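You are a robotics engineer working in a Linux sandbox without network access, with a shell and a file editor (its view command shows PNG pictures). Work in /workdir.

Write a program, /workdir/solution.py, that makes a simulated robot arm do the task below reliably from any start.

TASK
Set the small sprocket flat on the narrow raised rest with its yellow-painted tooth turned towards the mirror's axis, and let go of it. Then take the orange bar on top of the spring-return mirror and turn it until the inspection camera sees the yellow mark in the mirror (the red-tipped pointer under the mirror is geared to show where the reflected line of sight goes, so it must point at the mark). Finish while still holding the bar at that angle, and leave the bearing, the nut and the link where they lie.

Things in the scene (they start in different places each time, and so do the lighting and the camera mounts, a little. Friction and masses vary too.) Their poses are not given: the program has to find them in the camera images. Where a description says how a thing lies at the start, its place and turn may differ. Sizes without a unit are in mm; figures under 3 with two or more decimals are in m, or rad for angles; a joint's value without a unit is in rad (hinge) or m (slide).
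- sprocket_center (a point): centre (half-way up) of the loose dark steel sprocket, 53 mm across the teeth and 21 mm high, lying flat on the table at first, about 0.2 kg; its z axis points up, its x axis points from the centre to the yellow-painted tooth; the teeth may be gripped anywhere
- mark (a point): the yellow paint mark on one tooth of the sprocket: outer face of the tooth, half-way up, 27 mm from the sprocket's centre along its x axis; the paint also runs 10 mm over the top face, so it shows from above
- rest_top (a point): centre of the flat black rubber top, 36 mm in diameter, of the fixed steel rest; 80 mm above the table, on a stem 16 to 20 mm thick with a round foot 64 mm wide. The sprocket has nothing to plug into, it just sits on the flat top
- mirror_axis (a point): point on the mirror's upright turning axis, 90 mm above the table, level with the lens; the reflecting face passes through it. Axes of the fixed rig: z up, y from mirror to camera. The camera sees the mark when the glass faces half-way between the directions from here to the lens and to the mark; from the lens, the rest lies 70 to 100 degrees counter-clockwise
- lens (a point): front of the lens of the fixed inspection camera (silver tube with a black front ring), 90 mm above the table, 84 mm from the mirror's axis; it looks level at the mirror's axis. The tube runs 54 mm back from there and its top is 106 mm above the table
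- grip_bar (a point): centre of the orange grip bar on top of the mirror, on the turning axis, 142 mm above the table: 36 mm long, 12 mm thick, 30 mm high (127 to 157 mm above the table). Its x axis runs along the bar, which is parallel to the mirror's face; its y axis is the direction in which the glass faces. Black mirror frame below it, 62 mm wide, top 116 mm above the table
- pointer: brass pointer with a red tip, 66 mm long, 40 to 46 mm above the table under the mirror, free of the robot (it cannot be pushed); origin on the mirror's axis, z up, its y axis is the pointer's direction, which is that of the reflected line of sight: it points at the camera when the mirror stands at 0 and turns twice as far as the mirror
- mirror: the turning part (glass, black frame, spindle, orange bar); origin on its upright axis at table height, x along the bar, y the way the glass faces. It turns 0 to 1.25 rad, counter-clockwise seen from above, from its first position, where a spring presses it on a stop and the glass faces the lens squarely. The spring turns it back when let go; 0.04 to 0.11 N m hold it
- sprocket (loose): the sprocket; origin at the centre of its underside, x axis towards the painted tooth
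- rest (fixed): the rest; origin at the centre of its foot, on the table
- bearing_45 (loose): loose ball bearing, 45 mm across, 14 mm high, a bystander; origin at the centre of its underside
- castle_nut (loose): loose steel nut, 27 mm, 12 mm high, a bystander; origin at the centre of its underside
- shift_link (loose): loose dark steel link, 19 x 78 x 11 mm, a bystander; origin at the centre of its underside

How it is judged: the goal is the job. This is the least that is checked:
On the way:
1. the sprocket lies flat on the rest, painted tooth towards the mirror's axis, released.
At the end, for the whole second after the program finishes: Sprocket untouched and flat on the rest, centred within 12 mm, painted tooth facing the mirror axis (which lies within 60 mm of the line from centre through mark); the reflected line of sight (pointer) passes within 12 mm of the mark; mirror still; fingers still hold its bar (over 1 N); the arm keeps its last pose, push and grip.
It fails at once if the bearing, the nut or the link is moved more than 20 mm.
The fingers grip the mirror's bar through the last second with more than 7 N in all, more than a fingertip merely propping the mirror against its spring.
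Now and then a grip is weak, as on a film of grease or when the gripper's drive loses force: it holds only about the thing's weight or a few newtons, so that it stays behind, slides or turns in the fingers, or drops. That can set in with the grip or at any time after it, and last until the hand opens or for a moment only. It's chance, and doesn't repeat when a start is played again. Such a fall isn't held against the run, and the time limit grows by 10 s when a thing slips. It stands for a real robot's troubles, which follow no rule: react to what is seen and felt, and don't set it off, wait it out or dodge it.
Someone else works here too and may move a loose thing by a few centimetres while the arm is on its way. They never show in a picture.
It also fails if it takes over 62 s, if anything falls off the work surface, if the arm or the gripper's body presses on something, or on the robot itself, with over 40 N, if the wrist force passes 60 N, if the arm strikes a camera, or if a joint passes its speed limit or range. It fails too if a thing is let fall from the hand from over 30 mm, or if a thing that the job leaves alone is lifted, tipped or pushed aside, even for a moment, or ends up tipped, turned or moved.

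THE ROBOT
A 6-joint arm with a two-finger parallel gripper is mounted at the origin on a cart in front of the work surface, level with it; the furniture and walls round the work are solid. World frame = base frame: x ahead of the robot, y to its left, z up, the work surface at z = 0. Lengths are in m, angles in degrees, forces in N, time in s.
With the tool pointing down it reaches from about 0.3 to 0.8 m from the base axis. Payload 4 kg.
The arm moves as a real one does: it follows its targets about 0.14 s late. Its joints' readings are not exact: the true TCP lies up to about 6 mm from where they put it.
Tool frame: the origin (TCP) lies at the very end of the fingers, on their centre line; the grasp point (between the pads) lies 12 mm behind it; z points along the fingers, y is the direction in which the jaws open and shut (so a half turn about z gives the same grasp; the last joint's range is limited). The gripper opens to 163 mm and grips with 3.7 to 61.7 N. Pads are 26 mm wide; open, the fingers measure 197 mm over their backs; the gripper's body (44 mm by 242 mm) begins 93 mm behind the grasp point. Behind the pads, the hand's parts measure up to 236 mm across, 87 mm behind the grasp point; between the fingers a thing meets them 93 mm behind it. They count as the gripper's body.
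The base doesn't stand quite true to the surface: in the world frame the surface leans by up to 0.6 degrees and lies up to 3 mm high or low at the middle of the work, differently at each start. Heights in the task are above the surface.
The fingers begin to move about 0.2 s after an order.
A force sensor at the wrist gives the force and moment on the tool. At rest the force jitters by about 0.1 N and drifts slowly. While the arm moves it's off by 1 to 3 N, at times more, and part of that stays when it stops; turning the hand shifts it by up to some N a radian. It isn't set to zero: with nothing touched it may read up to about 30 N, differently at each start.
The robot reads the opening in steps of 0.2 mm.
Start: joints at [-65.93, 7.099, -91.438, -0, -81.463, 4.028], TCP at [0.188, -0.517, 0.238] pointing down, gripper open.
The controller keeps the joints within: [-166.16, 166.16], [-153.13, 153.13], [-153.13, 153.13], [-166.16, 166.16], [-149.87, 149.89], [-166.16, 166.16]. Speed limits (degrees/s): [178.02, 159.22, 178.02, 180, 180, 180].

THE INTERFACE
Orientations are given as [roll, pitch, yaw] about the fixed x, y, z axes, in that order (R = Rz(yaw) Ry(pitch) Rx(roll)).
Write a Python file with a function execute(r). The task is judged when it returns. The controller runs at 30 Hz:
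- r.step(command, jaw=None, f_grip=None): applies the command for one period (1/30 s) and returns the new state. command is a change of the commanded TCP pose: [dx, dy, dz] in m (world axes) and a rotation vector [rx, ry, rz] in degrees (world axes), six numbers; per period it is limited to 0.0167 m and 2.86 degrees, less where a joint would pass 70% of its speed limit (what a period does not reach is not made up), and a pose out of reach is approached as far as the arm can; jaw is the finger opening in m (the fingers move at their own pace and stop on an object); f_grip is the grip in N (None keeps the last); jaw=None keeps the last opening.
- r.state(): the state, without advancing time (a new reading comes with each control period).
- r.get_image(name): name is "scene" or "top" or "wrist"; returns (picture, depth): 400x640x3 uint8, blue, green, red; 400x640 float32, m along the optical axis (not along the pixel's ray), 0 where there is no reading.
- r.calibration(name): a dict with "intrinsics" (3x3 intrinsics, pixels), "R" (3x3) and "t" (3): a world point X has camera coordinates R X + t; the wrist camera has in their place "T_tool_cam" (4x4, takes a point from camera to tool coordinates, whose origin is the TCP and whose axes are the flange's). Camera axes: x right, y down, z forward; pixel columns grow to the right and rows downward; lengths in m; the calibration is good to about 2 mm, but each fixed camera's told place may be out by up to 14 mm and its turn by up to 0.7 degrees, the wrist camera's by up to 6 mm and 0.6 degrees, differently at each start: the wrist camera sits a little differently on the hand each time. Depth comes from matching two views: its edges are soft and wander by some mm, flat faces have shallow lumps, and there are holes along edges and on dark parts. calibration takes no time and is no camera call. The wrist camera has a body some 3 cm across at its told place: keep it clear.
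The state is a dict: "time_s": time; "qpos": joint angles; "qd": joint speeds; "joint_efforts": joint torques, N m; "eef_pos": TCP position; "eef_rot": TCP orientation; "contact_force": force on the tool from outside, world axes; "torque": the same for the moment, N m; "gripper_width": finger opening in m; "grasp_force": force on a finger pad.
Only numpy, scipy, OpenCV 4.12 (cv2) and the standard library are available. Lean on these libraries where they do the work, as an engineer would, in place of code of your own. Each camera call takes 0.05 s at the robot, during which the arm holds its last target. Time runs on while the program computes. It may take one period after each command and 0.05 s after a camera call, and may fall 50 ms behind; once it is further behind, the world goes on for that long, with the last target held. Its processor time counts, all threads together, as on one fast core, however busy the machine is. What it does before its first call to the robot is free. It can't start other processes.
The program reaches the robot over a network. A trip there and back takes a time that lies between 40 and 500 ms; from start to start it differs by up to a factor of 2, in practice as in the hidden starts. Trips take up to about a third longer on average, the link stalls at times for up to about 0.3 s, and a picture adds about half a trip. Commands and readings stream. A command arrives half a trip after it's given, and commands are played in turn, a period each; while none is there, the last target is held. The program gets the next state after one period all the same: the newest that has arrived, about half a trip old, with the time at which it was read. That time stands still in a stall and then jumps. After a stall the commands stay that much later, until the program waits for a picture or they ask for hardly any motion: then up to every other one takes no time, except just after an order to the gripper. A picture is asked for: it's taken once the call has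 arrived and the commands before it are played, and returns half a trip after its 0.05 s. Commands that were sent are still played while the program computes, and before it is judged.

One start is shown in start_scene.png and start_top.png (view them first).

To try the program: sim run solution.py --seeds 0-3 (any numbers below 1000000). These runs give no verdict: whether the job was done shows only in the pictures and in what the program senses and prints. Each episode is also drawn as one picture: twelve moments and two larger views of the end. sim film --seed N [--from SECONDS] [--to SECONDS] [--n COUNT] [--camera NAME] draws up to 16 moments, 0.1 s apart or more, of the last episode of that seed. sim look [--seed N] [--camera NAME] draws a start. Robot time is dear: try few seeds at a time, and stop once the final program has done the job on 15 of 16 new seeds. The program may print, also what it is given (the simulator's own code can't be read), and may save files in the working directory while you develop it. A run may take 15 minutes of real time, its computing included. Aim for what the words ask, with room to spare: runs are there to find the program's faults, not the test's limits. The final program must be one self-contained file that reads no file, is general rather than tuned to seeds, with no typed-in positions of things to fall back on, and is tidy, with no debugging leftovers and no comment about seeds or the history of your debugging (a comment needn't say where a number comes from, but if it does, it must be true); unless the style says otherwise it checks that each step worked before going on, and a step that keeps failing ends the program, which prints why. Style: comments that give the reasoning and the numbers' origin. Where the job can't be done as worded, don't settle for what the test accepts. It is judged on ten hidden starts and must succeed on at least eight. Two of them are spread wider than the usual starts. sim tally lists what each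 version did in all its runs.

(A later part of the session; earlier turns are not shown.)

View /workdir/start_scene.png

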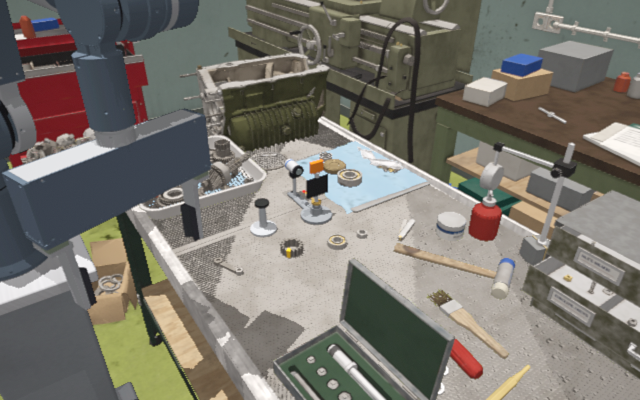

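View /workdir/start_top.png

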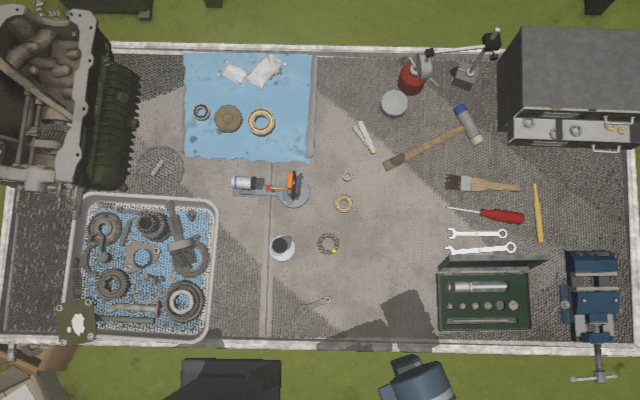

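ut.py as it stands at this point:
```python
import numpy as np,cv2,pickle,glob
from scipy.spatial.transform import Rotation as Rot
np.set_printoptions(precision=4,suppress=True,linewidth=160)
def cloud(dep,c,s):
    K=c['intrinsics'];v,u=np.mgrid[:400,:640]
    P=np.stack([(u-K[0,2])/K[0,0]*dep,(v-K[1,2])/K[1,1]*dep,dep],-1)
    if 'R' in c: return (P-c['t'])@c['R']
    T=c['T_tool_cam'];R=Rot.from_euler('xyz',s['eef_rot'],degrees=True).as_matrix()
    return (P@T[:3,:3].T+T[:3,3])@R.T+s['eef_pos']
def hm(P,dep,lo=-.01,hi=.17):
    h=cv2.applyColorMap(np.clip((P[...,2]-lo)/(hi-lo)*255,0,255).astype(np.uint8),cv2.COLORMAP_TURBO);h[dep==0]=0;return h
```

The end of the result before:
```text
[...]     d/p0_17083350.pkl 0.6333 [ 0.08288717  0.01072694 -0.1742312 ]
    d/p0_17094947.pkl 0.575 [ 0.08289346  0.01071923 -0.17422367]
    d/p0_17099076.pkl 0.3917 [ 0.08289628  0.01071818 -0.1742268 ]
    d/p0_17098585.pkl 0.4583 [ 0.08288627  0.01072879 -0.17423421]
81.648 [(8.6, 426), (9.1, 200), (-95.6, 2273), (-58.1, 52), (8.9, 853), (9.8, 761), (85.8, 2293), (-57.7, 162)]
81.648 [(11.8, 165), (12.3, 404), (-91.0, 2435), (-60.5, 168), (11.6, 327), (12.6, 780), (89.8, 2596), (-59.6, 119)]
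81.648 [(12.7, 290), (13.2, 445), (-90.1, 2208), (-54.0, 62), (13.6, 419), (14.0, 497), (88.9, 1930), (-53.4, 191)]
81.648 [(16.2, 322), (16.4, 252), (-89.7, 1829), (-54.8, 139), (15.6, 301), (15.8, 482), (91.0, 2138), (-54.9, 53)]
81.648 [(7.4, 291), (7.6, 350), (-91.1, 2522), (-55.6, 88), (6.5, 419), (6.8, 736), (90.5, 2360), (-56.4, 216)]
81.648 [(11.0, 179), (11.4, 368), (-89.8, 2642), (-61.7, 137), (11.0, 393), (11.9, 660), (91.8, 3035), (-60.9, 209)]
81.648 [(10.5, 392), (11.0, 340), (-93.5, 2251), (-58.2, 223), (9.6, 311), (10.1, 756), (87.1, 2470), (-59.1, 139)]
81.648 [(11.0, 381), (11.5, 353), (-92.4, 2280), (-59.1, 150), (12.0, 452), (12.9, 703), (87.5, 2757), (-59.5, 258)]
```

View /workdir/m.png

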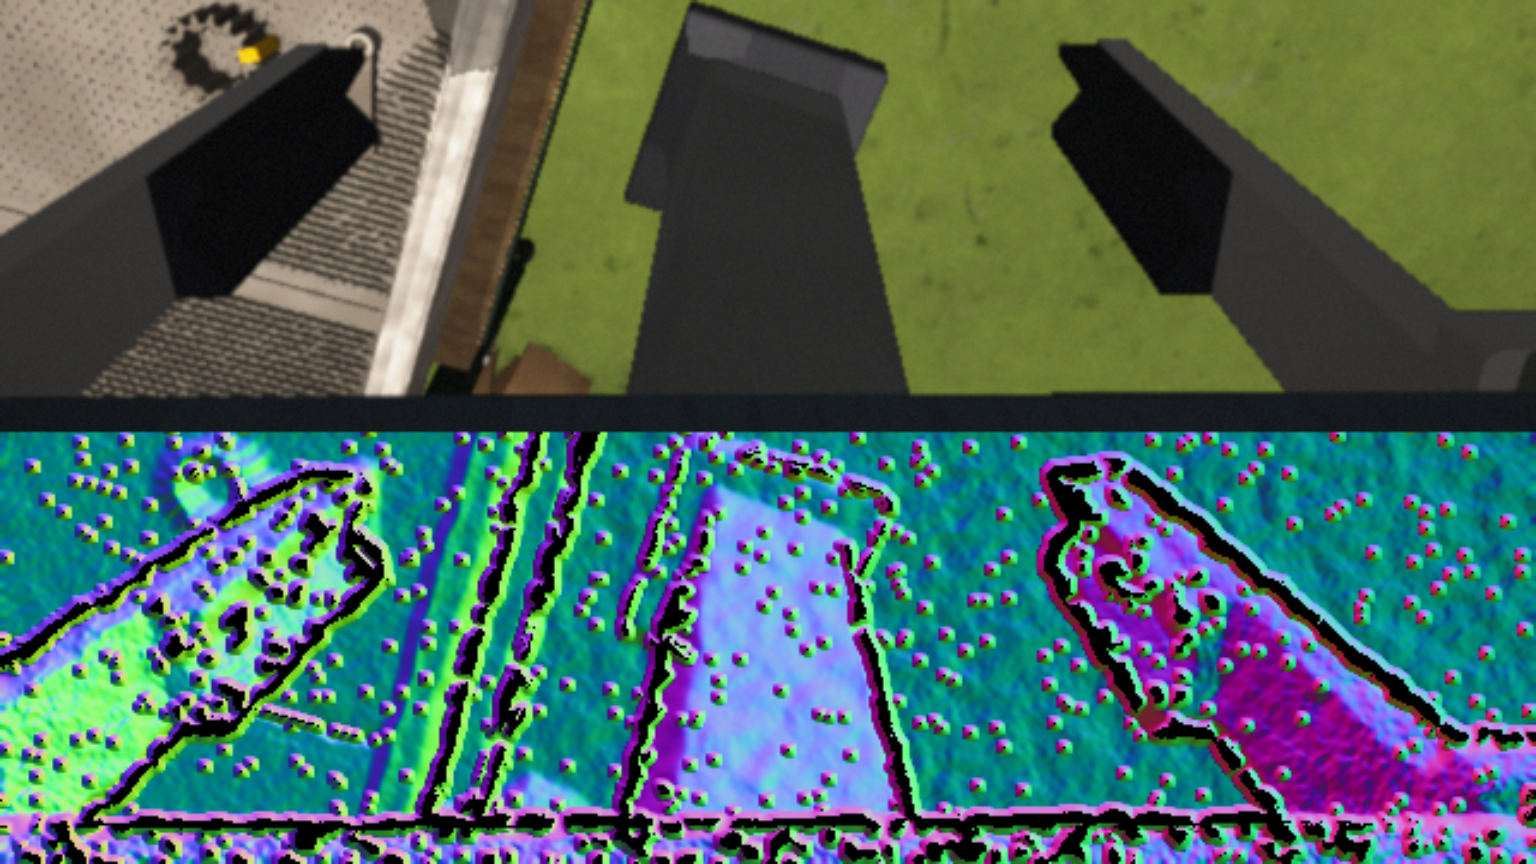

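```bash
cd /workdir; cat > solution.py <<'E'
"""Set the sprocket on the rest, paint towards the mirror, then turn and hold the mirror.

The top camera (2.4 mm a pixel, told place out by centimetres) only says roughly
where things are. Whatever the hand touches is first measured from close by with
the wrist camera, which is itself recalibrated on the fingers; the error of the
joint readings is then nearly the same in the picture and in the move, and cancels.

The tool always points down, so a pose is a position and a yaw.
Units: m, degrees, N, s. A "height" is above the table, a "z" is in the robot's frame.
"""
from dataclasses import dataclass
from itertools import product

import cv2
import numpy as np
from scipy import ndimage
from scipy.optimize import least_squares
from scipy.spatial.transform import Rotation

# Sizes from the task description.
SPROCKET_RADIUS, SPROCKET_HEIGHT = 0.0265, 0.021
MARK_RADIUS = 0.027
REST_RADIUS, REST_HEIGHT, FOOT_RADIUS = 0.018, 0.080, 0.032
BAR_TOP, BAR_THICKNESS = 0.157, 0.012
FRAME_RADIUS = 0.031
TUBE_NEAR, TUBE_FAR, TUBE_TOP = 0.084, 0.138, 0.106
POINTER_TOP = 0.046
MIRROR_RANGE = np.degrees(1.25)

# The hand, from the robot's description.
PERIOD = 1 / 30
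JAW_MAX = 0.163
FINGER_HALF_WIDTH = 0.013
FINGER_THICKNESS = 0.017            # (197 - 163) / 2 mm
BODY_HALF_SIZE = (0.022, 0.121)
BODY_ABOVE_TCP = 0.099              # 87 + 12 mm
# Measured in wrist depth pictures.
PAD_LENGTH = 0.058                  # fingertip to the pad's upper end
RING_RADIUS = 0.0205                # middle of the sprocket's top face, between bore and teeth

# Choices.
SPEED, TURN_SPEED = 0.30, 78.0      # together under the controller's cap on the last joint
YAW_RANGE = 156.0                   # last joint's 166, less 4 for the arm's side offset and a margin
GRIP = 45.0                         # the mirror needs 0.11 N m / 26 mm = 4 N, the sprocket weighs 2 N
SPROCKET_JAW = 0.079                # 13 mm of room each side
BAR_JAW = 0.042                     # 15 mm each side; the fingers' backs stay 46 mm from the lens
TIP_GAP = 0.004                     # fingertips above the sprocket's underside
BAR_GRIP_HEIGHT = 0.131             # 26 of the bar's 30 mm in the pads, 15 mm above the frame
HOVER = 0.016                       # gap for close looks; fast moves overshoot by up to 3 mm
BUMP = 12.0                         # well above the force sensor's 1 to 3 N error in motion
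TRIES = 5


class StepFailed(Exception):
    """A check showed that a step did not work; the message says why."""


def unit(angle):
    return np.array([np.cos(np.radians(angle)), np.sin(np.radians(angle))])


def bearing(v):
    return np.degrees(np.arctan2(v[1], v[0]))


def wrap(angle):
    return (angle + 180) % 360 - 180


def length(v):
    return np.linalg.norm(v, axis=-1)


def fit_plane(points, bands):
    """Centre and upward normal of the main near-level plane, dropping outliers band by band."""
    terms = np.c_[points[:, :2] - points[:, :2].mean(0), np.ones(len(points))]
    fit = np.array([0, 0, np.median(points[:, 2])])
    for band in bands:
        error = abs(terms @ fit - points[:, 2])
        keep = error <= max(band, np.percentile(error, 25))
        fit = np.linalg.lstsq(terms[keep], points[keep, 2], rcond=None)[0]
    normal = np.array([-fit[0], -fit[1], 1])
    return points[keep].mean(0), normal / length(normal)


def blobs(mask, min_area):
    """Pixel indices of each connected region, largest first."""
    labels = cv2.connectedComponents(mask.astype(np.uint8))[1]
    regions = ndimage.value_indices(labels, ignore_value=0).values()
    return sorted((b for b in regions if len(b[0]) >= min_area), key=lambda b: -len(b[0]))


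def morph(mask, operation, size):
    return cv2.morphologyEx(mask.astype(np.uint8), operation, np.ones((size, size), np.uint8)) > 0


def pixel_rays(intrinsics, shape):
    """Camera-frame point of each pixel at unit depth."""
    row, col = np.indices(shape)
    return np.stack([col, row, np.ones(shape)], -1) @ np.linalg.inv(intrinsics).T


# ---------------------------------------------------------------- cameras

class View:
    """A picture as a point cloud: x, y in the robot's frame and height above the table.

    The cloud is turned about `pivot` until the table is level. Upright things then
    stand upright in it, whatever the table's lean and the camera's tilt error.
    """

    def __init__(self, picture, depth, rays, turn, origin, pivot=None):
        self.valid = depth > 0
        sample = (rays[::4, ::4] * depth[::4, ::4, None])[self.valid[::4, ::4]] @ turn.T + origin
        # The bench within the arm's reach; 30 mm covers all the stated height errors.
        sample = sample[(abs(sample[:, 2]) < 0.03) & (length(sample[:, :2]) < 0.85)]
        if len(sample) < 200:
            raise StepFailed("the table is not in the picture")
        centre, normal = fit_plane(sample, (0.008, 0.005, 0.003, 0.002, 0.0015))
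        pivot = centre if pivot is None else pivot
        level = Rotation.from_rotvec(np.cross(normal, [0, 0, 1])).as_matrix()
        self.table_z = (level @ (centre - pivot) + pivot)[2]
        self.origin = level @ (origin - pivot) + pivot - [0, 0, self.table_z]
        self.rays = rays @ (level @ turn).T
        self.points = self.rays * depth[..., None] + self.origin
        self.xy, self.height = self.points[..., :2], self.points[..., 2]
        # Soft depth edges leave points in mid-air; a step of 12 mm in 3 pixels marks them.
        filled = cv2.medianBlur(depth, 3)
        self.solid = self.valid & (cv2.morphologyEx(filled, cv2.MORPH_GRADIENT, np.ones((3, 3))) < 0.012)
        # Hues in the pictures: red tip 1, bar 10 to 14, paint 25, all with saturation over 200.
        hue, saturation, value = cv2.split(cv2.cvtColor(picture, cv2.COLOR_BGR2HSV))
        vivid = (saturation > 155) & (value > 70)
        self.red = vivid & ((hue < 6) | (hue > 172))
        self.orange = vivid & (hue >= 6) & (hue < 20)
        self.yellow = vivid & (hue >= 18) & (hue < 36)
        self.saturation, self.value = saturation, value

    def at_height(self, pixels, height):
        """Where the pixels' rays meet a level plane: sharper at edges than measured depth."""
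        rays = self.rays[pixels]
        return self.origin[:2] + rays[:, :2] * ((height - self.origin[2]) / rays[:, 2:])

    def between(self, low, high):
        return self.valid & (self.height > low) & (self.height < high)


class WristCamera:
    """The wrist camera, its told pose (up to 6 mm out) corrected on the open fingers."""

    def __init__(self, robot):
        self.robot = robot
        told = robot.calibration("wrist")
        self.intrinsics = np.array(told["intrinsics"])
        mount = np.array(told["T_tool_cam"])
        self.turn, self.place = mount[:3, :3], mount[:3, 3]
        # Two pictures, since the holes on the black pads are not the same in each.
        depths = [robot.get_image("wrist")[1] for _ in range(2)]
        self.rays = pixel_rays(self.intrinsics, depths[0].shape)
        self.calibrate(cv2.medianBlur(np.where(depths[0] > 0, *depths), 3))

    def calibrate(self, depth):
        """Front faces fix tool x and yaw, inner faces y, and the pads' upper ends z."""
        points = (self.rays * depth[..., None]) @ self.turn.T + self.place
        x, y, z = np.moveaxis(points, -1, 0)
        finger = morph(depth > 0, cv2.MORPH_ERODE, 7) & (abs(x) < 0.025) & (z < -0.04) & (z > -0.095)
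        smooth = cv2.GaussianBlur(points, (5, 5), 1.2)
        normal = np.cross(np.gradient(smooth, axis=0)[finger], np.gradient(smooth, axis=1)[finger])
        normal /= length(normal)[:, None]
        x, y, z = points[finger].T
        pad_end = (normal[:, 2] < -0.9) & (abs(z + PAD_LENGTH) < 0.009)
        shank = z < -PAD_LENGTH - 0.006
        fronts = [shank & (side * y > 0) & (normal[:, 0] > 0.9) for side in (-1, 1)]
        insides = [shank & (side * y > 0) & (side * normal[:, 1] < -0.9) for side in (-1, 1)]
        if min(face.sum() for face in fronts + insides) < 30:
            raise StepFailed("the wrist camera does not see the fingers")
        left, right = (np.array([np.median(x[face]), np.median(y[face])]) for face in fronts)
        seen = np.array([(left[0] + right[0]) / 2,
                         np.mean([np.median(y[face]) for face in insides]),
                         np.median(z[pad_end]) if pad_end.sum() >= 10 else -PAD_LENGTH])
        twist = Rotation.from_euler("z", 90 - bearing(right - left), degrees=True).as_matrix()
        self.turn = twist @ self.turn
        self.place = twist @ (self.place - seen) + [FINGER_HALF_WIDTH, 0, -PAD_LENGTH]

    def hand_mask(self, opening):
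        """Pixels covered by the fingers and the body, each as a box about 2 mm oversize."""
        inner, outer = opening / 2 - 0.001, opening / 2 + FINGER_THICKNESS + 0.002
        boxes = [((-0.015, 0.015), (side * inner, side * outer), (0.002, -0.11)) for side in (-1, 1)]
        boxes.append(((-0.024, 0.024), (-0.123, 0.123), (0.002 - BODY_ABOVE_TCP, -0.11)))
        mask = np.zeros(self.rays.shape[:2], np.uint8)
        for box in boxes:
            corners = (np.array(list(product(*box))) - self.place) @ self.turn @ self.intrinsics.T
            outline = np.rint(corners[:, :2] / corners[:, 2:]).astype(np.int32)
            cv2.fillConvexPoly(mask, cv2.convexHull(outline), 1)
        return mask > 0

    def look(self):
        picture, depth = self.robot.get_image("wrist")
        state = self.robot.state()
        tcp = np.array(state["eef_pos"])
        tool = Rotation.from_euler("xyz", state["eef_rot"], degrees=True).as_matrix()
        depth = np.where(self.hand_mask(state["gripper_width"]), np.float32(0), depth)
        return View(picture, depth, self.rays, tool @ self.turn, tcp + tool @ self.place, tcp)


def top_view(robot):
    told = robot.calibration("top")
    picture, depth = robot.get_image("top")
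    turn = np.array(told["R"]).T
    return View(picture, depth, pixel_rays(told["intrinsics"], depth.shape), turn, -turn @ told["t"])


# ---------------------------------------------------------------- finding things

def rough_rig(view):
    """Mirror axis, direction to the lens and rest centre from the top camera.

    Its depth rounds off thin things (the bar reads some 30 mm low), hence the wide
    height bands. Clutter is ruled out by asking for all three in their known layout.
    """
    raised = blobs(morph(view.between(0.05, 0.125), cv2.MORPH_CLOSE, 3), 30)
    raised = [(b, np.median(view.xy[b][view.valid[b]], axis=0)) for b in raised if len(b[0]) < 900]
    for bar in blobs(view.orange & morph(view.between(0.10, 0.18), cv2.MORPH_DILATE, 5), 25):
        axis = np.median(view.at_height(bar, BAR_TOP - 0.005), axis=0)
        for _, tube in raised:
            if abs(length(tube - axis) - (TUBE_NEAR + TUBE_FAR) / 2) > 0.018:
                continue
            to_lens = bearing(tube - axis)
            # The rest is 70 to 100 degrees on from the lens (15 more allowed) and is black.
            rests = [(np.median(view.value[b]), tuple(xy)) for b, xy in raised
                     if 55 < wrap(bearing(xy - axis) - to_lens) < 115 and 0.08 < length(xy - axis) < 0.30]
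            if rests:
                return axis, to_lens, np.array(min(rests)[1])
    raise StepFailed("the top camera does not show the mirror, its camera and the rest")


def paint_spots(view):
    """Small yellow spots within reach and near the table, likeliest paint first."""
    spots = []
    for spot in blobs(view.yellow & view.between(-0.015, 0.045), 2):
        points = view.at_height(spot, SPROCKET_HEIGHT)
        # The paint is 10 mm long; a brass bearing cage or a yellow handle is longer, or duller.
        if np.ptp(points, axis=0).max() < 0.022 and 0.25 < length(points.mean(0)) < 0.85:
            spots.append((np.sum(view.saturation[spot] * view.value[spot].astype(float)), points.mean(0)))
    return [xy for _, xy in sorted(spots, key=lambda spot: -spot[0])]


def find_rest(view, guess):
    """Centre of the rest's top in a wrist picture."""
    top = view.between(REST_HEIGHT - 0.02, REST_HEIGHT + 0.01) & (length(view.xy - guess) < 0.06)
    for disc in blobs(morph(top, cv2.MORPH_CLOSE, 7), 200):
        outline = cv2.convexHull(np.float32(1000 * view.at_height(disc, REST_HEIGHT)))
        moments = cv2.moments(outline)
        if abs(np.sqrt(moments["m00"] / np.pi) / 1000 - REST_RADIUS) < 0.003:
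            return np.array([moments["m10"], moments["m01"]]) / moments["m00"] / 1000
    raise StepFailed("the wrist camera does not show the rest's top")


@dataclass
class Sprocket:
    xy: np.ndarray
    underside: float        # height, at the centre
    tilt: float
    heading: float          # direction of the painted tooth; None if no paint shows
    paint_on_top: bool      # False if a fall has turned it over

    @property
    def mark(self):
        return self.xy + MARK_RADIUS * unit(self.heading)


def find_sprocket(view, guess, reach, low=0.0, high=0.012):
    """The sprocket within `reach` of `guess`, its underside between two heights, or None.

    Its steel has the table's colour from above, so it is found by shape: a ring
    template over a plan of all that is as high as its top face. The plan starts
    15.5 mm up, which leaves out the bearing (14 mm), the nut and the link.
    """
    cell, half = 0.002, reach + 0.04
    layer = view.between(low + 0.0155, high + SPROCKET_HEIGHT + 0.004)
    points = view.points[layer]
    edges = np.arange(-half, half + cell, cell)
    plan = np.float32(np.histogram2d(*(points[:, :2] - guess).T, bins=(edges, edges))[0] > 0)
    radius = np.hypot(*np.mgrid[-18:19, -18:19]) * cell
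    ring, bore, around = abs(radius - RING_RADIUS) < 0.003, radius < 0.011, abs(radius - 0.033) < 0.003
    template = ring / ring.sum() - bore / bore.sum() - around / around.sum()
    score = cv2.filter2D(plan, -1, np.float32(template), borderType=cv2.BORDER_CONSTANT)
    peaks = np.argwhere((score > 0.4) & (score == ndimage.maximum_filter(score, 15)))
    peaks = sorted(peaks, key=lambda peak: -score[tuple(peak)])[:5]
    fits = [fit_sprocket(view, points, guess + edges[peak] + cell / 2) for peak in peaks]
    return min((fit for fit in fits if fit), key=lambda fit: fit.heading is None, default=None)


def fit_sprocket(view, points, centre):
    """Refine a template hit: a plane and a circle through the top face, then the paint."""
    points = points[length(points[:, :2] - centre) < SPROCKET_RADIUS + 0.003]
    middle, normal = fit_plane(points, (0.01, 0.004, 0.003))
    above = (points - middle) @ normal
    crest = np.percentile(above, 85)    # soft edges only ever lower the narrow top face
    face = points[above > crest - 0.004, :2]
    centre = least_squares(lambda c: length(face - c) - RING_RADIUS, centre,
                           loss="soft_l1", f_scale=0.003).x
    middle = middle + crest * normal
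    top = middle[2] - (centre - middle[:2]) @ normal[:2] / normal[2]
    if top < SPROCKET_HEIGHT - 0.003:
        return None
    paint = view.points[view.yellow & view.valid]
    paint = paint[(abs(length(paint[:, :2] - centre) - 0.023) < 0.009) & (abs(paint[:, 2] - top) < 0.02)]
    on_top = paint[(paint - middle) @ normal > -0.004]
    # Only the top patch reaches in from the tooth's tip towards the bore.
    paint_on_top = np.sum(length(on_top[:, :2] - centre) < 0.022) >= 8
    paint = on_top if paint_on_top else paint
    heading = bearing(paint[:, :2].mean(0) - centre) if len(paint) >= 12 else None
    return Sprocket(centre, top - SPROCKET_HEIGHT, np.degrees(np.arccos(normal[2])), heading, paint_on_top)


def find_pointer(view, axis):
    """Direction of the pointer's red tip from the mirror's axis, or None if it is hidden."""
    for tip in blobs(view.red, 25):
        offset = view.at_height(tip, POINTER_TOP - 0.002).mean(0) - axis
        if abs(length(offset) - 0.062) < 0.008:     # the last 8 mm or so of the 66 mm are red
            return bearing(offset)
    return None


def find_mirror(view, guess):
    """Mirror axis and direction to the lens, in a wrist picture from right above the bar."""
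    high = view.between(BAR_TOP - 0.015, BAR_TOP + 0.015) & (length(view.xy - guess) < 0.05)
    bars = blobs(view.orange & morph(high, cv2.MORPH_DILATE, 11), 300)
    if not bars:
        raise StepFailed("the wrist camera does not show the orange bar")
    # The brass pointer below has much the same hue, but is thin: opening the mask removes it.
    bar = np.zeros_like(high)
    bar[bars[0]] = True
    axis = view.at_height(morph(bar, cv2.MORPH_OPEN, 9), BAR_TOP).mean(0)
    to_lens = find_pointer(view, axis)
    if to_lens is None:
        raise StepFailed("the wrist camera does not show the pointer")
    # On its stop the pointer aims at the lens; the tube is a second measure of the same line.
    middle = axis + (TUBE_NEAR + TUBE_FAR) / 2 * unit(to_lens)
    tube = view.between(TUBE_TOP - 0.012, TUBE_TOP + 0.008) & (length(view.xy - middle) < 0.04)
    if tube.sum() < 100:
        raise StepFailed("the pointer does not rest on the inspection camera")
    return axis, to_lens + wrap(bearing(view.xy[tube].mean(0) - axis) - to_lens) / 2


# ---------------------------------------------------------------- keeping clear

def thin_out(points, cell):
    """The highest point in each cell of a grid over the table."""
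    points = points[np.argsort(-points[:, 2])]
    cells = np.rint(points[:, :2] / cell).astype(int) @ [100000, 1]
    return points[np.unique(cells, return_index=True)[1]]


def clearance(obstacles, xy, height, yaw):
    """Least sideways room for the hand, opened for the sprocket, with its TCP at this pose."""
    local = (obstacles[:, :2] - xy) @ np.array([unit(yaw), unit(yaw - 90)]).T
    parts = (  # centre and half size in tool x, y; from how far above the TCP things count
        ((0, 0), (FINGER_HALF_WIDTH, SPROCKET_JAW / 2 + FINGER_THICKNESS), 0.001),
        ((0, 0), np.add(BODY_HALF_SIZE, 0.005), BODY_ABOVE_TCP - 0.012),
        ((0.05, 0), (0.055, 0.035), 0.145))     # wrist camera: 83 mm out, 174 mm up, 30 mm across
    room = np.inf
    for centre, half_size, start in parts:
        outside = abs(local[obstacles[:, 2] > height + start] - centre) - half_size
        gaps = length(np.maximum(outside, 0)) + np.minimum(outside.max(1), 0)
        room = min(room, gaps.min(initial=np.inf))
    return room


def travel_height(obstacles, start, end):
    """Lowest TCP height at which the hand can go from start to end at any yaw."""
    line = end - start
    along = np.clip((obstacles[:, :2] - start) @ line / max(line @ line, 1e-9), 0, 1)
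    distance = length(obstacles[:, :2] - start - along[:, None] * line)
    # The fingers sweep a radius of 58 mm and the body one of 123 mm; about 15 mm is added.
    under_fingers = obstacles[distance < 0.072, 2].max(initial=SPROCKET_HEIGHT)
    under_body = obstacles[distance < 0.138, 2].max(initial=0)
    return max(under_fingers, under_body - BODY_ABOVE_TCP) + 0.022


def reachable_yaws(yaw, xy, spare=0.0):
    """Those of yaw + whole turns that the last joint can take with the TCP at xy."""
    nearest = bearing(xy) + wrap(yaw - bearing(xy))
    return [nearest] if abs(nearest - bearing(xy)) <= YAW_RANGE - spare else []


# ---------------------------------------------------------------- moving

class Arm:
    """Keeps the commanded pose, since commands are changes and readings come late."""

    def __init__(self, robot):
        self.robot = robot
        self.state = robot.state()
        self.pos = np.array(self.state["eef_pos"], float)
        self.yaw = float(self.state["eef_rot"][2])

    @property
    def force(self):
        return np.array(self.state["contact_force"])

    @property
    def opening(self):
        return self.state["gripper_width"]

    def step(self, shift=(0, 0, 0), turn=0.0, **gripper):
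        self.state = self.robot.step([*shift, 0, 0, turn], **gripper)
        self.pos = self.pos + shift
        self.yaw += turn

    def wait(self, done, timeout):
        """Hold still until done(); whether it came true."""
        for _ in range(round(timeout / PERIOD)):
            self.step()
            if done():
                return True
        return False

    def mean_force(self):
        """The sensor isn't zeroed, so contact is judged against this, taken just before."""
        readings = []
        for _ in range(4):
            self.step()
            readings.append(self.force)
        return np.mean(readings, axis=0)

    @staticmethod
    def profile(duration):
        """Share of a move for each period: even speed, with 0.4 s ramps against overshoot."""
        shares = np.convolve(np.ones(max(1, int(np.ceil(duration / PERIOD)))), np.hanning(14)[1:-1])
        return shares / shares.sum()

    def move(self, xy=None, z=None, yaw=None, speed=SPEED, stop=None):
        """Straight move; False if stop() cut it short."""
        shift = np.r_[self.pos[:2] if xy is None else xy, self.pos[2] if z is None else z] - self.pos
        turn = 0.0 if yaw is None else yaw - self.yaw
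        if length(shift) < 0.0002 and abs(turn) < 0.05:
            return True
        for share in self.profile(max(length(shift) / speed, abs(turn) / TURN_SPEED)):
            self.step(shift * share, turn * share)
            if stop and stop():
                return False
        return True

    def arrived(self, tolerance):
        return (length(self.state["eef_pos"] - self.pos) < tolerance
                and abs(wrap(self.state["eef_rot"][2] - self.yaw)) < 0.3
                and np.abs(self.state["qd"]).max() < 1.0)

    def settle(self, tolerance=0.002):
        self.wait(lambda: self.arrived(tolerance), 1.2)

    def descend(self, z, xy=None):
        """Lower the open fingers round a thing, slowly; go back up if they meet anything."""
        start, free = self.pos.copy(), self.force

        def bumped():
            return length(self.force - free) > BUMP

        if self.move(xy, z, speed=0.06, stop=bumped):
            self.wait(lambda: bumped() or self.arrived(0.001), 1.0)
        if bumped():
            self.step(np.clip(start - self.pos, -0.009, 0.009))     # take the load off at once
            self.move(start[:2], start[2])
            raise StepFailed("the fingers met something on the way down")

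    def set_jaw(self, width):
        self.step(jaw=width, f_grip=GRIP)

    def release(self, width):
        self.set_jaw(width)
        if not self.wait(lambda: abs(self.opening - width) < 0.002, 2.5):
            raise StepFailed("the fingers do not reach their opening")

    def grip(self, width):
        """Close on a thing of this width; whether it is then held firmly."""
        self.set_jaw(0.0)
        self.wait(lambda: self.opening < width + 0.003, 1.8)
        self.wait(lambda: self.state["grasp_force"] > 0.8 * GRIP, 0.6)
        self.wait(lambda: False, 0.1)
        return self.holds(width)

    def holds(self, width):
        return abs(self.opening - width) < 0.15 * width and self.state["grasp_force"] > 0.4 * GRIP


# ---------------------------------------------------------------- the job

class Job:
    def __init__(self, robot):
        self.robot = robot
        self.arm = Arm(robot)
        self.camera = None
        self.table_z = 0.0              # under the hand, from the latest wrist picture
        self.axis = self.rest = self.to_lens = None
        self.fixed = None               # points on the tall things, which don't move
        self.leads = []                 # places where the sprocket may be, likeliest first
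        self.mark = None

    def say(self, text):
        print(f"{self.robot.state()['time_s']:5.1f} s  {text}")

    def attempt(self, step):
        for _ in range(TRIES):
            try:
                return step()
            except StepFailed as failure:
                reason = f"{step.__name__}: {failure}"
                self.say(reason)
        raise StepFailed(f"{reason} (tried {TRIES} times)")

    def look(self):
        self.arm.settle()
        view = self.camera.look()
        self.table_z = view.table_z
        return view

    def travel(self, xy, height, yaw=None, stop=None):
        """Go up, then across, above all that is on the way; end at `height` or, if need be, higher."""
        arm = self.arm
        crossing = self.table_z + travel_height(self.fixed, arm.pos[:2], xy)
        end = self.table_z + max(height, travel_height(self.fixed, xy, xy))
        return ((arm.pos[2] > crossing - 0.004 or arm.move(z=crossing, stop=stop))
                and arm.move(xy, max(crossing, end), yaw, stop=stop)
                and arm.move(z=end, stop=stop))

    def rig_outline(self):
        """Points round the rig's parts at their stated heights, which the top camera reads low."""
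        circle = np.array([unit(angle) for angle in range(0, 360, 15)])
        parts = [(self.rest, REST_RADIUS, REST_HEIGHT), (self.axis, FRAME_RADIUS, BAR_TOP)]
        parts += [(self.axis + along * unit(self.to_lens), 0.018, TUBE_TOP)
                  for along in np.linspace(TUBE_NEAR + 0.01, TUBE_FAR - 0.01, 3)]
        return np.vstack([np.c_[centre + radius * circle, np.full(len(circle), height)]
                          for centre, radius, height in parts])

    def survey(self):
        """Calibrate the wrist camera and map the bench while the arm is out of the top view."""
        self.camera = WristCamera(self.robot)
        view = top_view(self.robot)
        self.axis, self.to_lens, self.rest = rough_rig(view)
        self.leads = paint_spots(view)[:3]
        tall = thin_out(view.points[view.between(0.05, 0.30)], 0.006)
        # Leave out the robot (base to hand) and the rest; the other things get 15 mm for soft depth.
        robot = np.linspace(0, 1, 8)[:, None] * self.arm.pos[:2]
        tall = tall[(length(tall[:, None, :2] - robot).min(1) > 0.15) & (length(tall[:, :2] - self.rest) > 0.04)]
        self.fixed = np.vstack([tall + [0, 0, 0.015], self.rig_outline()])

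    def measure_rest(self):
        """The bore (about 32 mm) is nearly as wide as the rest, so this has to be good to 2 mm."""
        self.arm.set_jaw(SPROCKET_JAW)
        # Stopping 60 mm short puts the camera, 83 mm ahead of the TCP, nearly above the rest.
        self.travel(self.rest - 0.06 * unit(self.arm.yaw), REST_HEIGHT + 0.045)
        shift = find_rest(self.look(), self.rest) - self.rest
        # That is the top camera's error, and holds for everything else it saw.
        self.rest, self.axis = self.rest + shift, self.axis + shift
        self.leads = [lead + shift for lead in self.leads]
        self.fixed[:, :2] += shift

    def search(self):
        """Look at each lead and then all round the rest; the sprocket and the view of it."""
        self.arm.set_jaw(SPROCKET_JAW)
        outwards = bearing(self.axis - self.rest)
        for xy in self.leads + [self.rest + 0.13 * unit(outwards + a) for a in (-90, -30, 60)]:
            # The paint of a sprocket that a fall has turned over shows from one side only.
            straight = bearing(xy)
            for yaw in (np.clip(self.arm.yaw, straight - YAW_RANGE, straight + YAW_RANGE),
                        *sorted(straight + np.array([-120, 0, 120]), key=lambda a: abs(a - self.arm.yaw))):
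                self.travel(xy - 0.02 * unit(yaw), 0.125, yaw)
                view = self.look()
                found = self.on_rest(view) or find_sprocket(view, xy, 0.15)
                if not found:
                    break
                if found.heading is not None:
                    self.leads = [found.xy]
                    return found, view
                xy = found.xy
        raise StepFailed("no sprocket lying flat is to be seen")

    def on_rest(self, view):
        return find_sprocket(view, self.rest, 0.02, REST_HEIGHT, REST_HEIGHT + 0.004)

    def turn_needed(self, sprocket):
        return wrap(bearing(self.axis - self.rest) - sprocket.heading)

    def seated(self, sprocket):
        """Well inside what the job needs: 12 mm, and about 20 degrees of heading."""
        return (abs(sprocket.underside - REST_HEIGHT) < 0.004 and sprocket.tilt < 4
                and length(sprocket.xy - self.rest) < 0.005 and abs(self.turn_needed(sprocket)) < 8)

    def plan_grasp(self, sprocket, view):
        """Yaw and TCP height with room for the hand, from which the last joint can also place."""
        near = view.points[view.solid & view.between(0.005, 0.25)]
        near = near[length(near[:, :2] - sprocket.xy) > SPROCKET_RADIUS + 0.006]
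        obstacles = np.vstack([near, self.fixed])
        obstacles = thin_out(obstacles[length(obstacles[:, :2] - sprocket.xy) < 0.16], 0.003)
        # A shallower grip is the way out if low things, such as the rest's foot, are close by.
        for height in sprocket.underside + np.array([TIP_GAP, 0.008, 0.012]):
            options = []
            for yaw in bearing(sprocket.xy) + np.arange(-YAW_RANGE, YAW_RANGE + 1, 4):
                if not sprocket.paint_on_top and abs(wrap(yaw - sprocket.heading)) > 45:
                    continue        # the paint has to face the wrist camera
                # 12 degrees spare: the teeth may turn by half a pitch as they seat in the pads.
                for end in reachable_yaws(yaw + self.turn_needed(sprocket), self.rest, spare=12):
                    room = clearance(obstacles, sprocket.xy, height, yaw)
                    turning = abs(yaw - self.arm.yaw) + 2 * abs(end - yaw) + abs(self.bar_yaw() - end)
                    if room > 0.003:    # room counts up to 25 mm, 1 mm as much as 20 degrees
                        options.append((min(room, 0.025) - turning * 0.00005, yaw))
            if options:
                return max(options)[1], height
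        raise StepFailed("there is no room for the fingers round the sprocket")

    def in_hand(self):
        """The held sprocket as the wrist camera sees it; it may have slid up to 10 mm."""
        view = self.look()
        tips = self.arm.pos[2] - self.table_z
        found = find_sprocket(view, self.arm.pos[:2], 0.015, tips - 0.016, tips + 0.004)
        return found if found and found.heading is not None and not self.dropped() else None

    def dropped(self):
        return self.arm.opening < 1.5 * SPROCKET_RADIUS

    def pick(self, sprocket, view):
        arm = self.arm
        yaw, height = self.plan_grasp(sprocket, view)
        hover = sprocket.underside + SPROCKET_HEIGHT + HOVER
        self.travel(sprocket.xy, hover, yaw)
        arm.move(z=self.table_z + hover, speed=0.2)
        # A last look from just above: someone may have moved it, or a bystander, meanwhile.
        view = self.look()
        planned, floor = sprocket, max(0.0, sprocket.underside - 0.003)
        sprocket = find_sprocket(view, planned.xy, 0.08, floor, floor + 0.012)
        if not sprocket or sprocket.heading is None:
            raise StepFailed("the sprocket is no longer where it was")
        self.leads = [sprocket.xy]
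        near = view.points[view.solid & view.between(0.006, 0.25)]
        near = near[length(near[:, :2] - sprocket.xy) > SPROCKET_RADIUS + 0.006]
        if length(sprocket.xy - planned.xy) > 0.007 or clearance(near, sprocket.xy, height, yaw) < 0.001:
            raise StepFailed("things were moved while the arm was on its way")

        grasp_z = self.table_z + height
        arm.descend(grasp_z, sprocket.xy)
        if not arm.grip(2 * SPROCKET_RADIUS):
            reason = f"poor grip: {arm.opening * 1000:.1f} mm, {arm.state['grasp_force']:.1f} N"
            arm.release(SPROCKET_JAW)
            raise StepFailed(reason)
        # See that it comes along before it goes high; 20 mm clears the tallest bystander.
        arm.move(z=grasp_z + 0.020, speed=0.1)
        held = self.in_hand()
        if not held or held.underside < sprocket.underside + 0.016 or not arm.holds(2 * SPROCKET_RADIUS):
            if not self.dropped():
                arm.move(z=grasp_z + 0.003, speed=0.05, stop=self.dropped)
            arm.release(SPROCKET_JAW)
            raise StepFailed("the sprocket slipped as it was lifted")
        # After a fall it may lie under the rest's overhanging top: come out before going up.
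        outwards = arm.pos[:2] - self.rest
        if sprocket.underside < REST_HEIGHT / 2 and length(outwards) < 0.06:
            arm.move(self.rest + 0.06 * outwards / length(outwards), speed=0.1)
        return held

    def place(self, held):
        """Carry the sprocket over the rest, line it up as it now sits in the hand, set it down."""
        arm = self.arm
        for _ in range(4):
            turn = self.turn_needed(held)
            straight = bearing(self.rest)
            yaw = straight + np.clip(wrap(arm.yaw + turn - straight), -YAW_RANGE, YAW_RANGE)
            offset = held.xy - self.robot.state()["eef_pos"][:2]
            xy = self.rest - length(offset) * unit(bearing(offset) + yaw - arm.yaw)
            hang = self.robot.state()["eef_pos"][2] - self.table_z - held.underside
            if length(xy - arm.pos[:2]) < 0.004 and abs(yaw - arm.yaw) < 6:
                break
            carried = self.travel(xy, REST_HEIGHT + HOVER + hang, yaw, stop=self.dropped)
            self.leads = [np.array(arm.state["eef_pos"][:2])] + self.leads[-1:]
            held = self.in_hand() if carried else None
            if not held:
                arm.release(SPROCKET_JAW)
                raise StepFailed("the sprocket slipped out of the fingers")
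        self.leads = [self.rest]
        self.set_down(xy, self.table_z + REST_HEIGHT + hang + REST_RADIUS * np.tan(np.radians(held.tilt)), yaw)

    def set_down(self, xy, touch_z, yaw=None):
        """Go to 2.5 mm short of where the sprocket should touch, creep on until it is felt, let go."""
        arm = self.arm
        arm.move(xy, touch_z + 0.0025, yaw, speed=0.04, stop=self.dropped)
        arm.settle(0.001)
        free = arm.mean_force()
        # At 6 mm/s the 0.3 s between touching and stopping is under 2 mm of push.
        while arm.pos[2] > touch_z - 0.004 and arm.force[2] - free[2] < 2.0 and not self.dropped():
            arm.step((0, 0, -0.006 * PERIOD))
        arm.step((0, 0, 0.0008))
        arm.release(SPROCKET_JAW)

    def seat_sprocket(self):
        """One go at the first half of the job, from wherever the sprocket is now."""
        sprocket, view = self.search()
        if not self.seated(sprocket):
            self.place(self.pick(sprocket, view))
            self.arm.move(z=self.table_z + REST_HEIGHT + SPROCKET_HEIGHT + 0.024, speed=0.15)
            sprocket = self.on_rest(self.look())
            if not sprocket or sprocket.heading is None:
                raise StepFailed("the sprocket did not stay on the rest")
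        report = (f"{length(sprocket.xy - self.rest) * 1000:.1f} mm off centre, tilted {sprocket.tilt:.1f} deg, "
                  f"tooth {self.turn_needed(sprocket):+.1f} deg from the mirror's axis")
        if not self.seated(sprocket):
            raise StepFailed(f"the sprocket sits badly: {report}")
        self.mark = sprocket.mark
        self.say(f"sprocket released on the rest: {report}")

    def bar_yaw(self):
        """Of the two yaws that put the pads on the bar's faces, the one mid-range for the last joint."""
        straight = bearing(self.axis) - MIRROR_RANGE / 2
        return straight + (self.to_lens - straight) % 180 - 90

    def measure_mirror(self):
        """Axis, lens and mark in one picture, so that the camera's errors are common to all three."""
        yaw = self.bar_yaw()
        self.arm.move(z=max(self.arm.pos[2], self.table_z + BAR_TOP + 0.022))
        self.arm.set_jaw(0.12)      # wide enough to see the rest between the fingers
        ahead, aside = self.camera.place[:2]
        self.travel(self.axis - ahead * unit(yaw) - aside * unit(yaw - 90), BAR_TOP + 0.022, yaw)
        view = self.look()
        self.axis, self.to_lens = find_mirror(view, self.axis)
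        sprocket = self.on_rest(view)
        if sprocket and sprocket.heading is not None:
            self.mark = sprocket.mark

    def turn_bar(self, yaw, free, watch=True):
        """Turn about the mirror's axis, giving way to side forces; whether the grip lasted."""
        arm = self.arm
        turn = yaw - arm.yaw
        for share in np.r_[arm.profile(abs(turn) / 35), np.zeros(10)]:
            # Forces under 4 N may be the sensor's drift. The gain is low because of the lag.
            push = arm.force - free
            push *= max(0.0, 1 - 4.0 / max(length(push), 1e-6))
            arm.step(push * 0.00012 * PERIOD, turn * share)
            if watch and not arm.holds(BAR_THICKNESS):
                return False
        return True

    def aim_mirror(self):
        """One go at the second half of the job, from open fingers above or round the bar."""
        arm = self.arm
        start = self.bar_yaw()
        to_mark = bearing(self.mark - self.axis)
        angle = wrap(to_mark - self.to_lens) / 2    # the line of sight turns twice as far
        if not 0 < angle < MIRROR_RANGE:
            raise StepFailed("the mark is outside the mirror's range")
        arm.set_jaw(BAR_JAW)
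        arm.move(self.axis, yaw=start, speed=0.2)
        arm.release(BAR_JAW)
        arm.settle()
        arm.descend(self.table_z + BAR_GRIP_HEIGHT)
        free = arm.mean_force()
        try:
            # Past about 30 degrees a finger hides the red tip, so read the pointer just before.
            if not (arm.grip(BAR_THICKNESS) and self.turn_bar(start + min(angle, 28), free)):
                raise StepFailed("the grip on the bar is weak")
            pointer = find_pointer(self.look(), self.axis)
            if pointer is None or abs(wrap(pointer - self.to_lens) - 2 * (arm.yaw - start)) > 10:
                raise StepFailed("the pointer has not followed the hand")
            # The hand's yaw and the pointer are about equally good measures: take their mean.
            end = (start + angle + arm.yaw + wrap(to_mark - pointer) / 2) / 2
            self.say(f"mirror angle by the layout {angle:.1f} deg, by the pointer {2 * (end - start) - angle:.1f} deg")
            if not self.turn_bar(end, free) or arm.wait(lambda: not arm.holds(BAR_THICKNESS), 0.5):
                raise StepFailed("the grip on the bar has gone weak")
            arm.settle(0.004)
            if not arm.holds(BAR_THICKNESS) or abs(wrap(arm.state["eef_rot"][2] - end)) > 0.7:
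                raise StepFailed("the bar is not held at its angle")
        except StepFailed:
            # Lead the mirror back to its stop rather than let the spring throw it there.
            self.turn_bar(start, free, watch=False)
            arm.release(BAR_JAW)
            raise
        self.say(f"holding the mirror at {end - start:.1f} deg with {arm.state['grasp_force']:.0f} N")


def execute(r):
    cv2.setNumThreads(1)    # processor time counts for all threads together
    job = Job(r)
    try:
        for step in (job.survey, job.measure_rest, job.seat_sprocket, job.measure_mirror, job.aim_mirror):
            job.attempt(step)
    except StepFailed as failure:
        job.say(f"stopped, the job is not done: {failure}")
E
cat > rec.py <<'E'

# ---- development wrapper
import pickle as _p,time as _t
class _R:
    def __init__(s,r): s.r=r;s.log=[];s.im=[]
    def step(s,c,**k):
        st=s.r.step(c,**k);s.log.append((list(c),k,st));return st
    def state(s): return s.r.state()
    def calibration(s,n): return s.r.calibration(n)
    def get_image(s,n):
        x=s.r.get_image(n);s.im.append((n,x,s.r.state()));return x
_ex=execute
def execute(r):
    R=_R(r);f='d/r_%d.pkl'%(_t.time()*1e4%1e9);print(f)
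    try:_ex(R)
    finally:
        R.get_image('wrist');R.get_image('scene')
        _p.dump((R.log,R.im,{n:r.calibration(n) for n in('top','scene','wrist')}),open(f,'wb'))
E
cat > a3.py <<'E'
from ut import *
import solution as S,time
class F:
    def __init__(s,D):s.D=D
    def calibration(s,n):return s.D[n][1]
    def get_image(s,n):return s.D[n][0]
    def state(s):return s.D['wrist'][2]
for k,f in enumerate(sorted(glob.glob('d/p0*'))):
    r=F(pickle.load(open(f,'rb')));j=S.Job(r);t=time.process_time();j.survey()
    print(round(time.process_time()-t,2),j.camera.place,j.axis,round(j.to_lens,1),j.rest,round(S.length(j.rest-j.axis),3),round(S.wrap(S.bearing(j.rest-j.axis)-j.to_lens)),j.leads,S.travel_height(j.fixed,j.arm.pos[:2],j.rest),S.travel_height(j.fixed,j.leads[0],j.leads[0]))
    if k==0:
        for d in pickle.load(open('d/p1.pkl','rb')):
            r.D['wrist']=d;t=time.process_time();v=j.camera.look();print('   ',round(d[2]['eef_rot'][2]),round(v.table_z,4),S.find_sprocket(v,j.leads[0],.15),round(time.process_time()-t,2))
            for fn,g in((S.find_rest,j.rest),(S.find_mirror,j.axis)):
                try:print('        ',fn(v,g))
                except S.StepFailed as e:pass
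E
OMP_NUM_THREADS=1 python3 a3.py
```

```text
0.1 [ 0.0864  0.0158 -0.1744] [ 0.5934 -0.2971] 93.2 [ 0.4342 -0.2994] 0.159 88 [array([ 0.4163, -0.5005]), array([ 0.5987, -0.257 ])] 0.10200000000000001 0.09281842718413152
    -90 0.0031 Sprocket(xy=array([ 0.4509, -0.5089]), underside=np.float64(-0.0007777680123544871), tilt=np.float64(1.8142043913009351), heading=np.float64(-165.3866850824844), paint_on_top=np.True_) 0.05
    -90 0.0036 Sprocket(xy=array([ 0.45  , -0.5092]), underside=np.float64(-4.1652195335382947e-05), tilt=np.float64(1.6927170855040663), heading=np.float64(-166.91944756678637), paint_on_top=np.True_) 0.05
    -90 0.0041 Sprocket(xy=array([ 0.4496, -0.5098]), underside=np.float64(0.0002235647518432568), tilt=np.float64(1.290733496366856), heading=np.float64(-166.1210742970047), paint_on_top=np.True_) 0.04
    -90 0.0031 Sprocket(xy=array([ 0.4509, -0.5087]), underside=np.float64(-0.0008007646091327085), tilt=np.float64(1.0880439562717066), heading=np.float64(-165.00197014117427), paint_on_top=np.True_) 0.04
    0 0.0023 Sprocket(xy=array([ 0.4513, -0.5073]), underside=np.float64(-0.0007562145680825791), tilt=np.float64(0.298762105140868), heading=np.float64(-161.71205050579204), paint_on_top=np.True_) 0.04
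         [ 0.4511 -0.3151]
         (array([ 0.6116, -0.309 ]), np.float64(94.54481129661922))
    0 0.0013 Sprocket(xy=array([ 0.4511, -0.5073]), underside=np.float64(-0.0006002305664964368), tilt=np.float64(0.5618034144901195), heading=np.float64(-161.12801685439976), paint_on_top=np.True_) 0.03
         (array([ 0.6155, -0.3092]), np.float64(97.35914147214095))
    40 0.0019 None 0.03
         (array([ 0.6192, -0.3043]), np.float64(100.67806993639996))
    -140 0.0019 None 0.03
         [ 0.4492 -0.3165]
         (array([ 0.5987, -0.3128]), np.float64(86.45852505132143))
    0 0.0034 Sprocket(xy=array([ 0.4508, -0.5077]), underside=np.float64(-0.0001840740559203198), tilt=np.float64(0.5001946284957165), heading=np.float64(-160.02885260191735), paint_on_top=np.True_) 0.04
         [ 0.4496 -0.3147]
    0 0.0036 Sprocket(xy=array([ 0.4499, -0.5073]), underside=np.float64(0.0001136445728545793), tilt=np.float64(0.21265983974023847), heading=np.float64(-160.95213078571945), paint_on_top=np.True_) 0.03
         [ 0.4488 -0.3151]
0.09 [ 0.0835  0.0114 -0.1719] [ 0.5633 -0.3691] 93.4 [ 0.3843 -0.3492] 0.18 80 [array([ 0.4638, -0.5245]), array([ 0.5576, -0.3182])] 0.10200000000000001 0.092330460445681
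0.09 [ 0.0822  0.0116 -0.1786] [ 0.6581 -0.2469] 74.7 [ 0.511  -0.2005] 0.154 88 [array([ 0.4422, -0.4644]), array([ 0.6629, -0.2538])] 0.10200000000000001 0.043
0.1 [ 0.0798  0.0099 -0.1774] [ 0.6622 -0.2442] 78.1 [ 0.4959 -0.2032] 0.171 88 [array([ 0.5405, -0.3689]), array([ 0.6698, -0.2496]), array([ 0.6757, -0.2159])] 0.10200000000000001 0.043
0.07 [ 0.0887  0.0107 -0.176 ] [ 0.6332 -0.2761] 72.9 [ 0.4988 -0.2006] 0.154 78 [array([ 0.5511, -0.3777]), array([ 0.65  , -0.2496])] 0.10200000000000001 0.08286670109820321
0.08 [ 0.0842  0.0099 -0.171 ] [ 0.5864 -0.3235] 95.1 [ 0.418  -0.3407] 0.169 91 [array([ 0.4869, -0.4659])] 0.10200000000000001 0.043
0.08 [ 0.0854  0.0136 -0.1738] [ 0.6228 -0.295 ] 91.8 [ 0.4843 -0.2898] 0.139 86 [array([ 0.4843, -0.4378]), array([ 0.625 , -0.2756]), array([ 0.6279, -0.3037])] 0.10200000000000001 0.043
0.07 [ 0.0836  0.0138 -0.1729] [ 0.5979 -0.2885] 78.2 [ 0.4447 -0.2128] 0.171 76 [array([ 0.4076, -0.3575])] 0.10200000000000001 0.043
```

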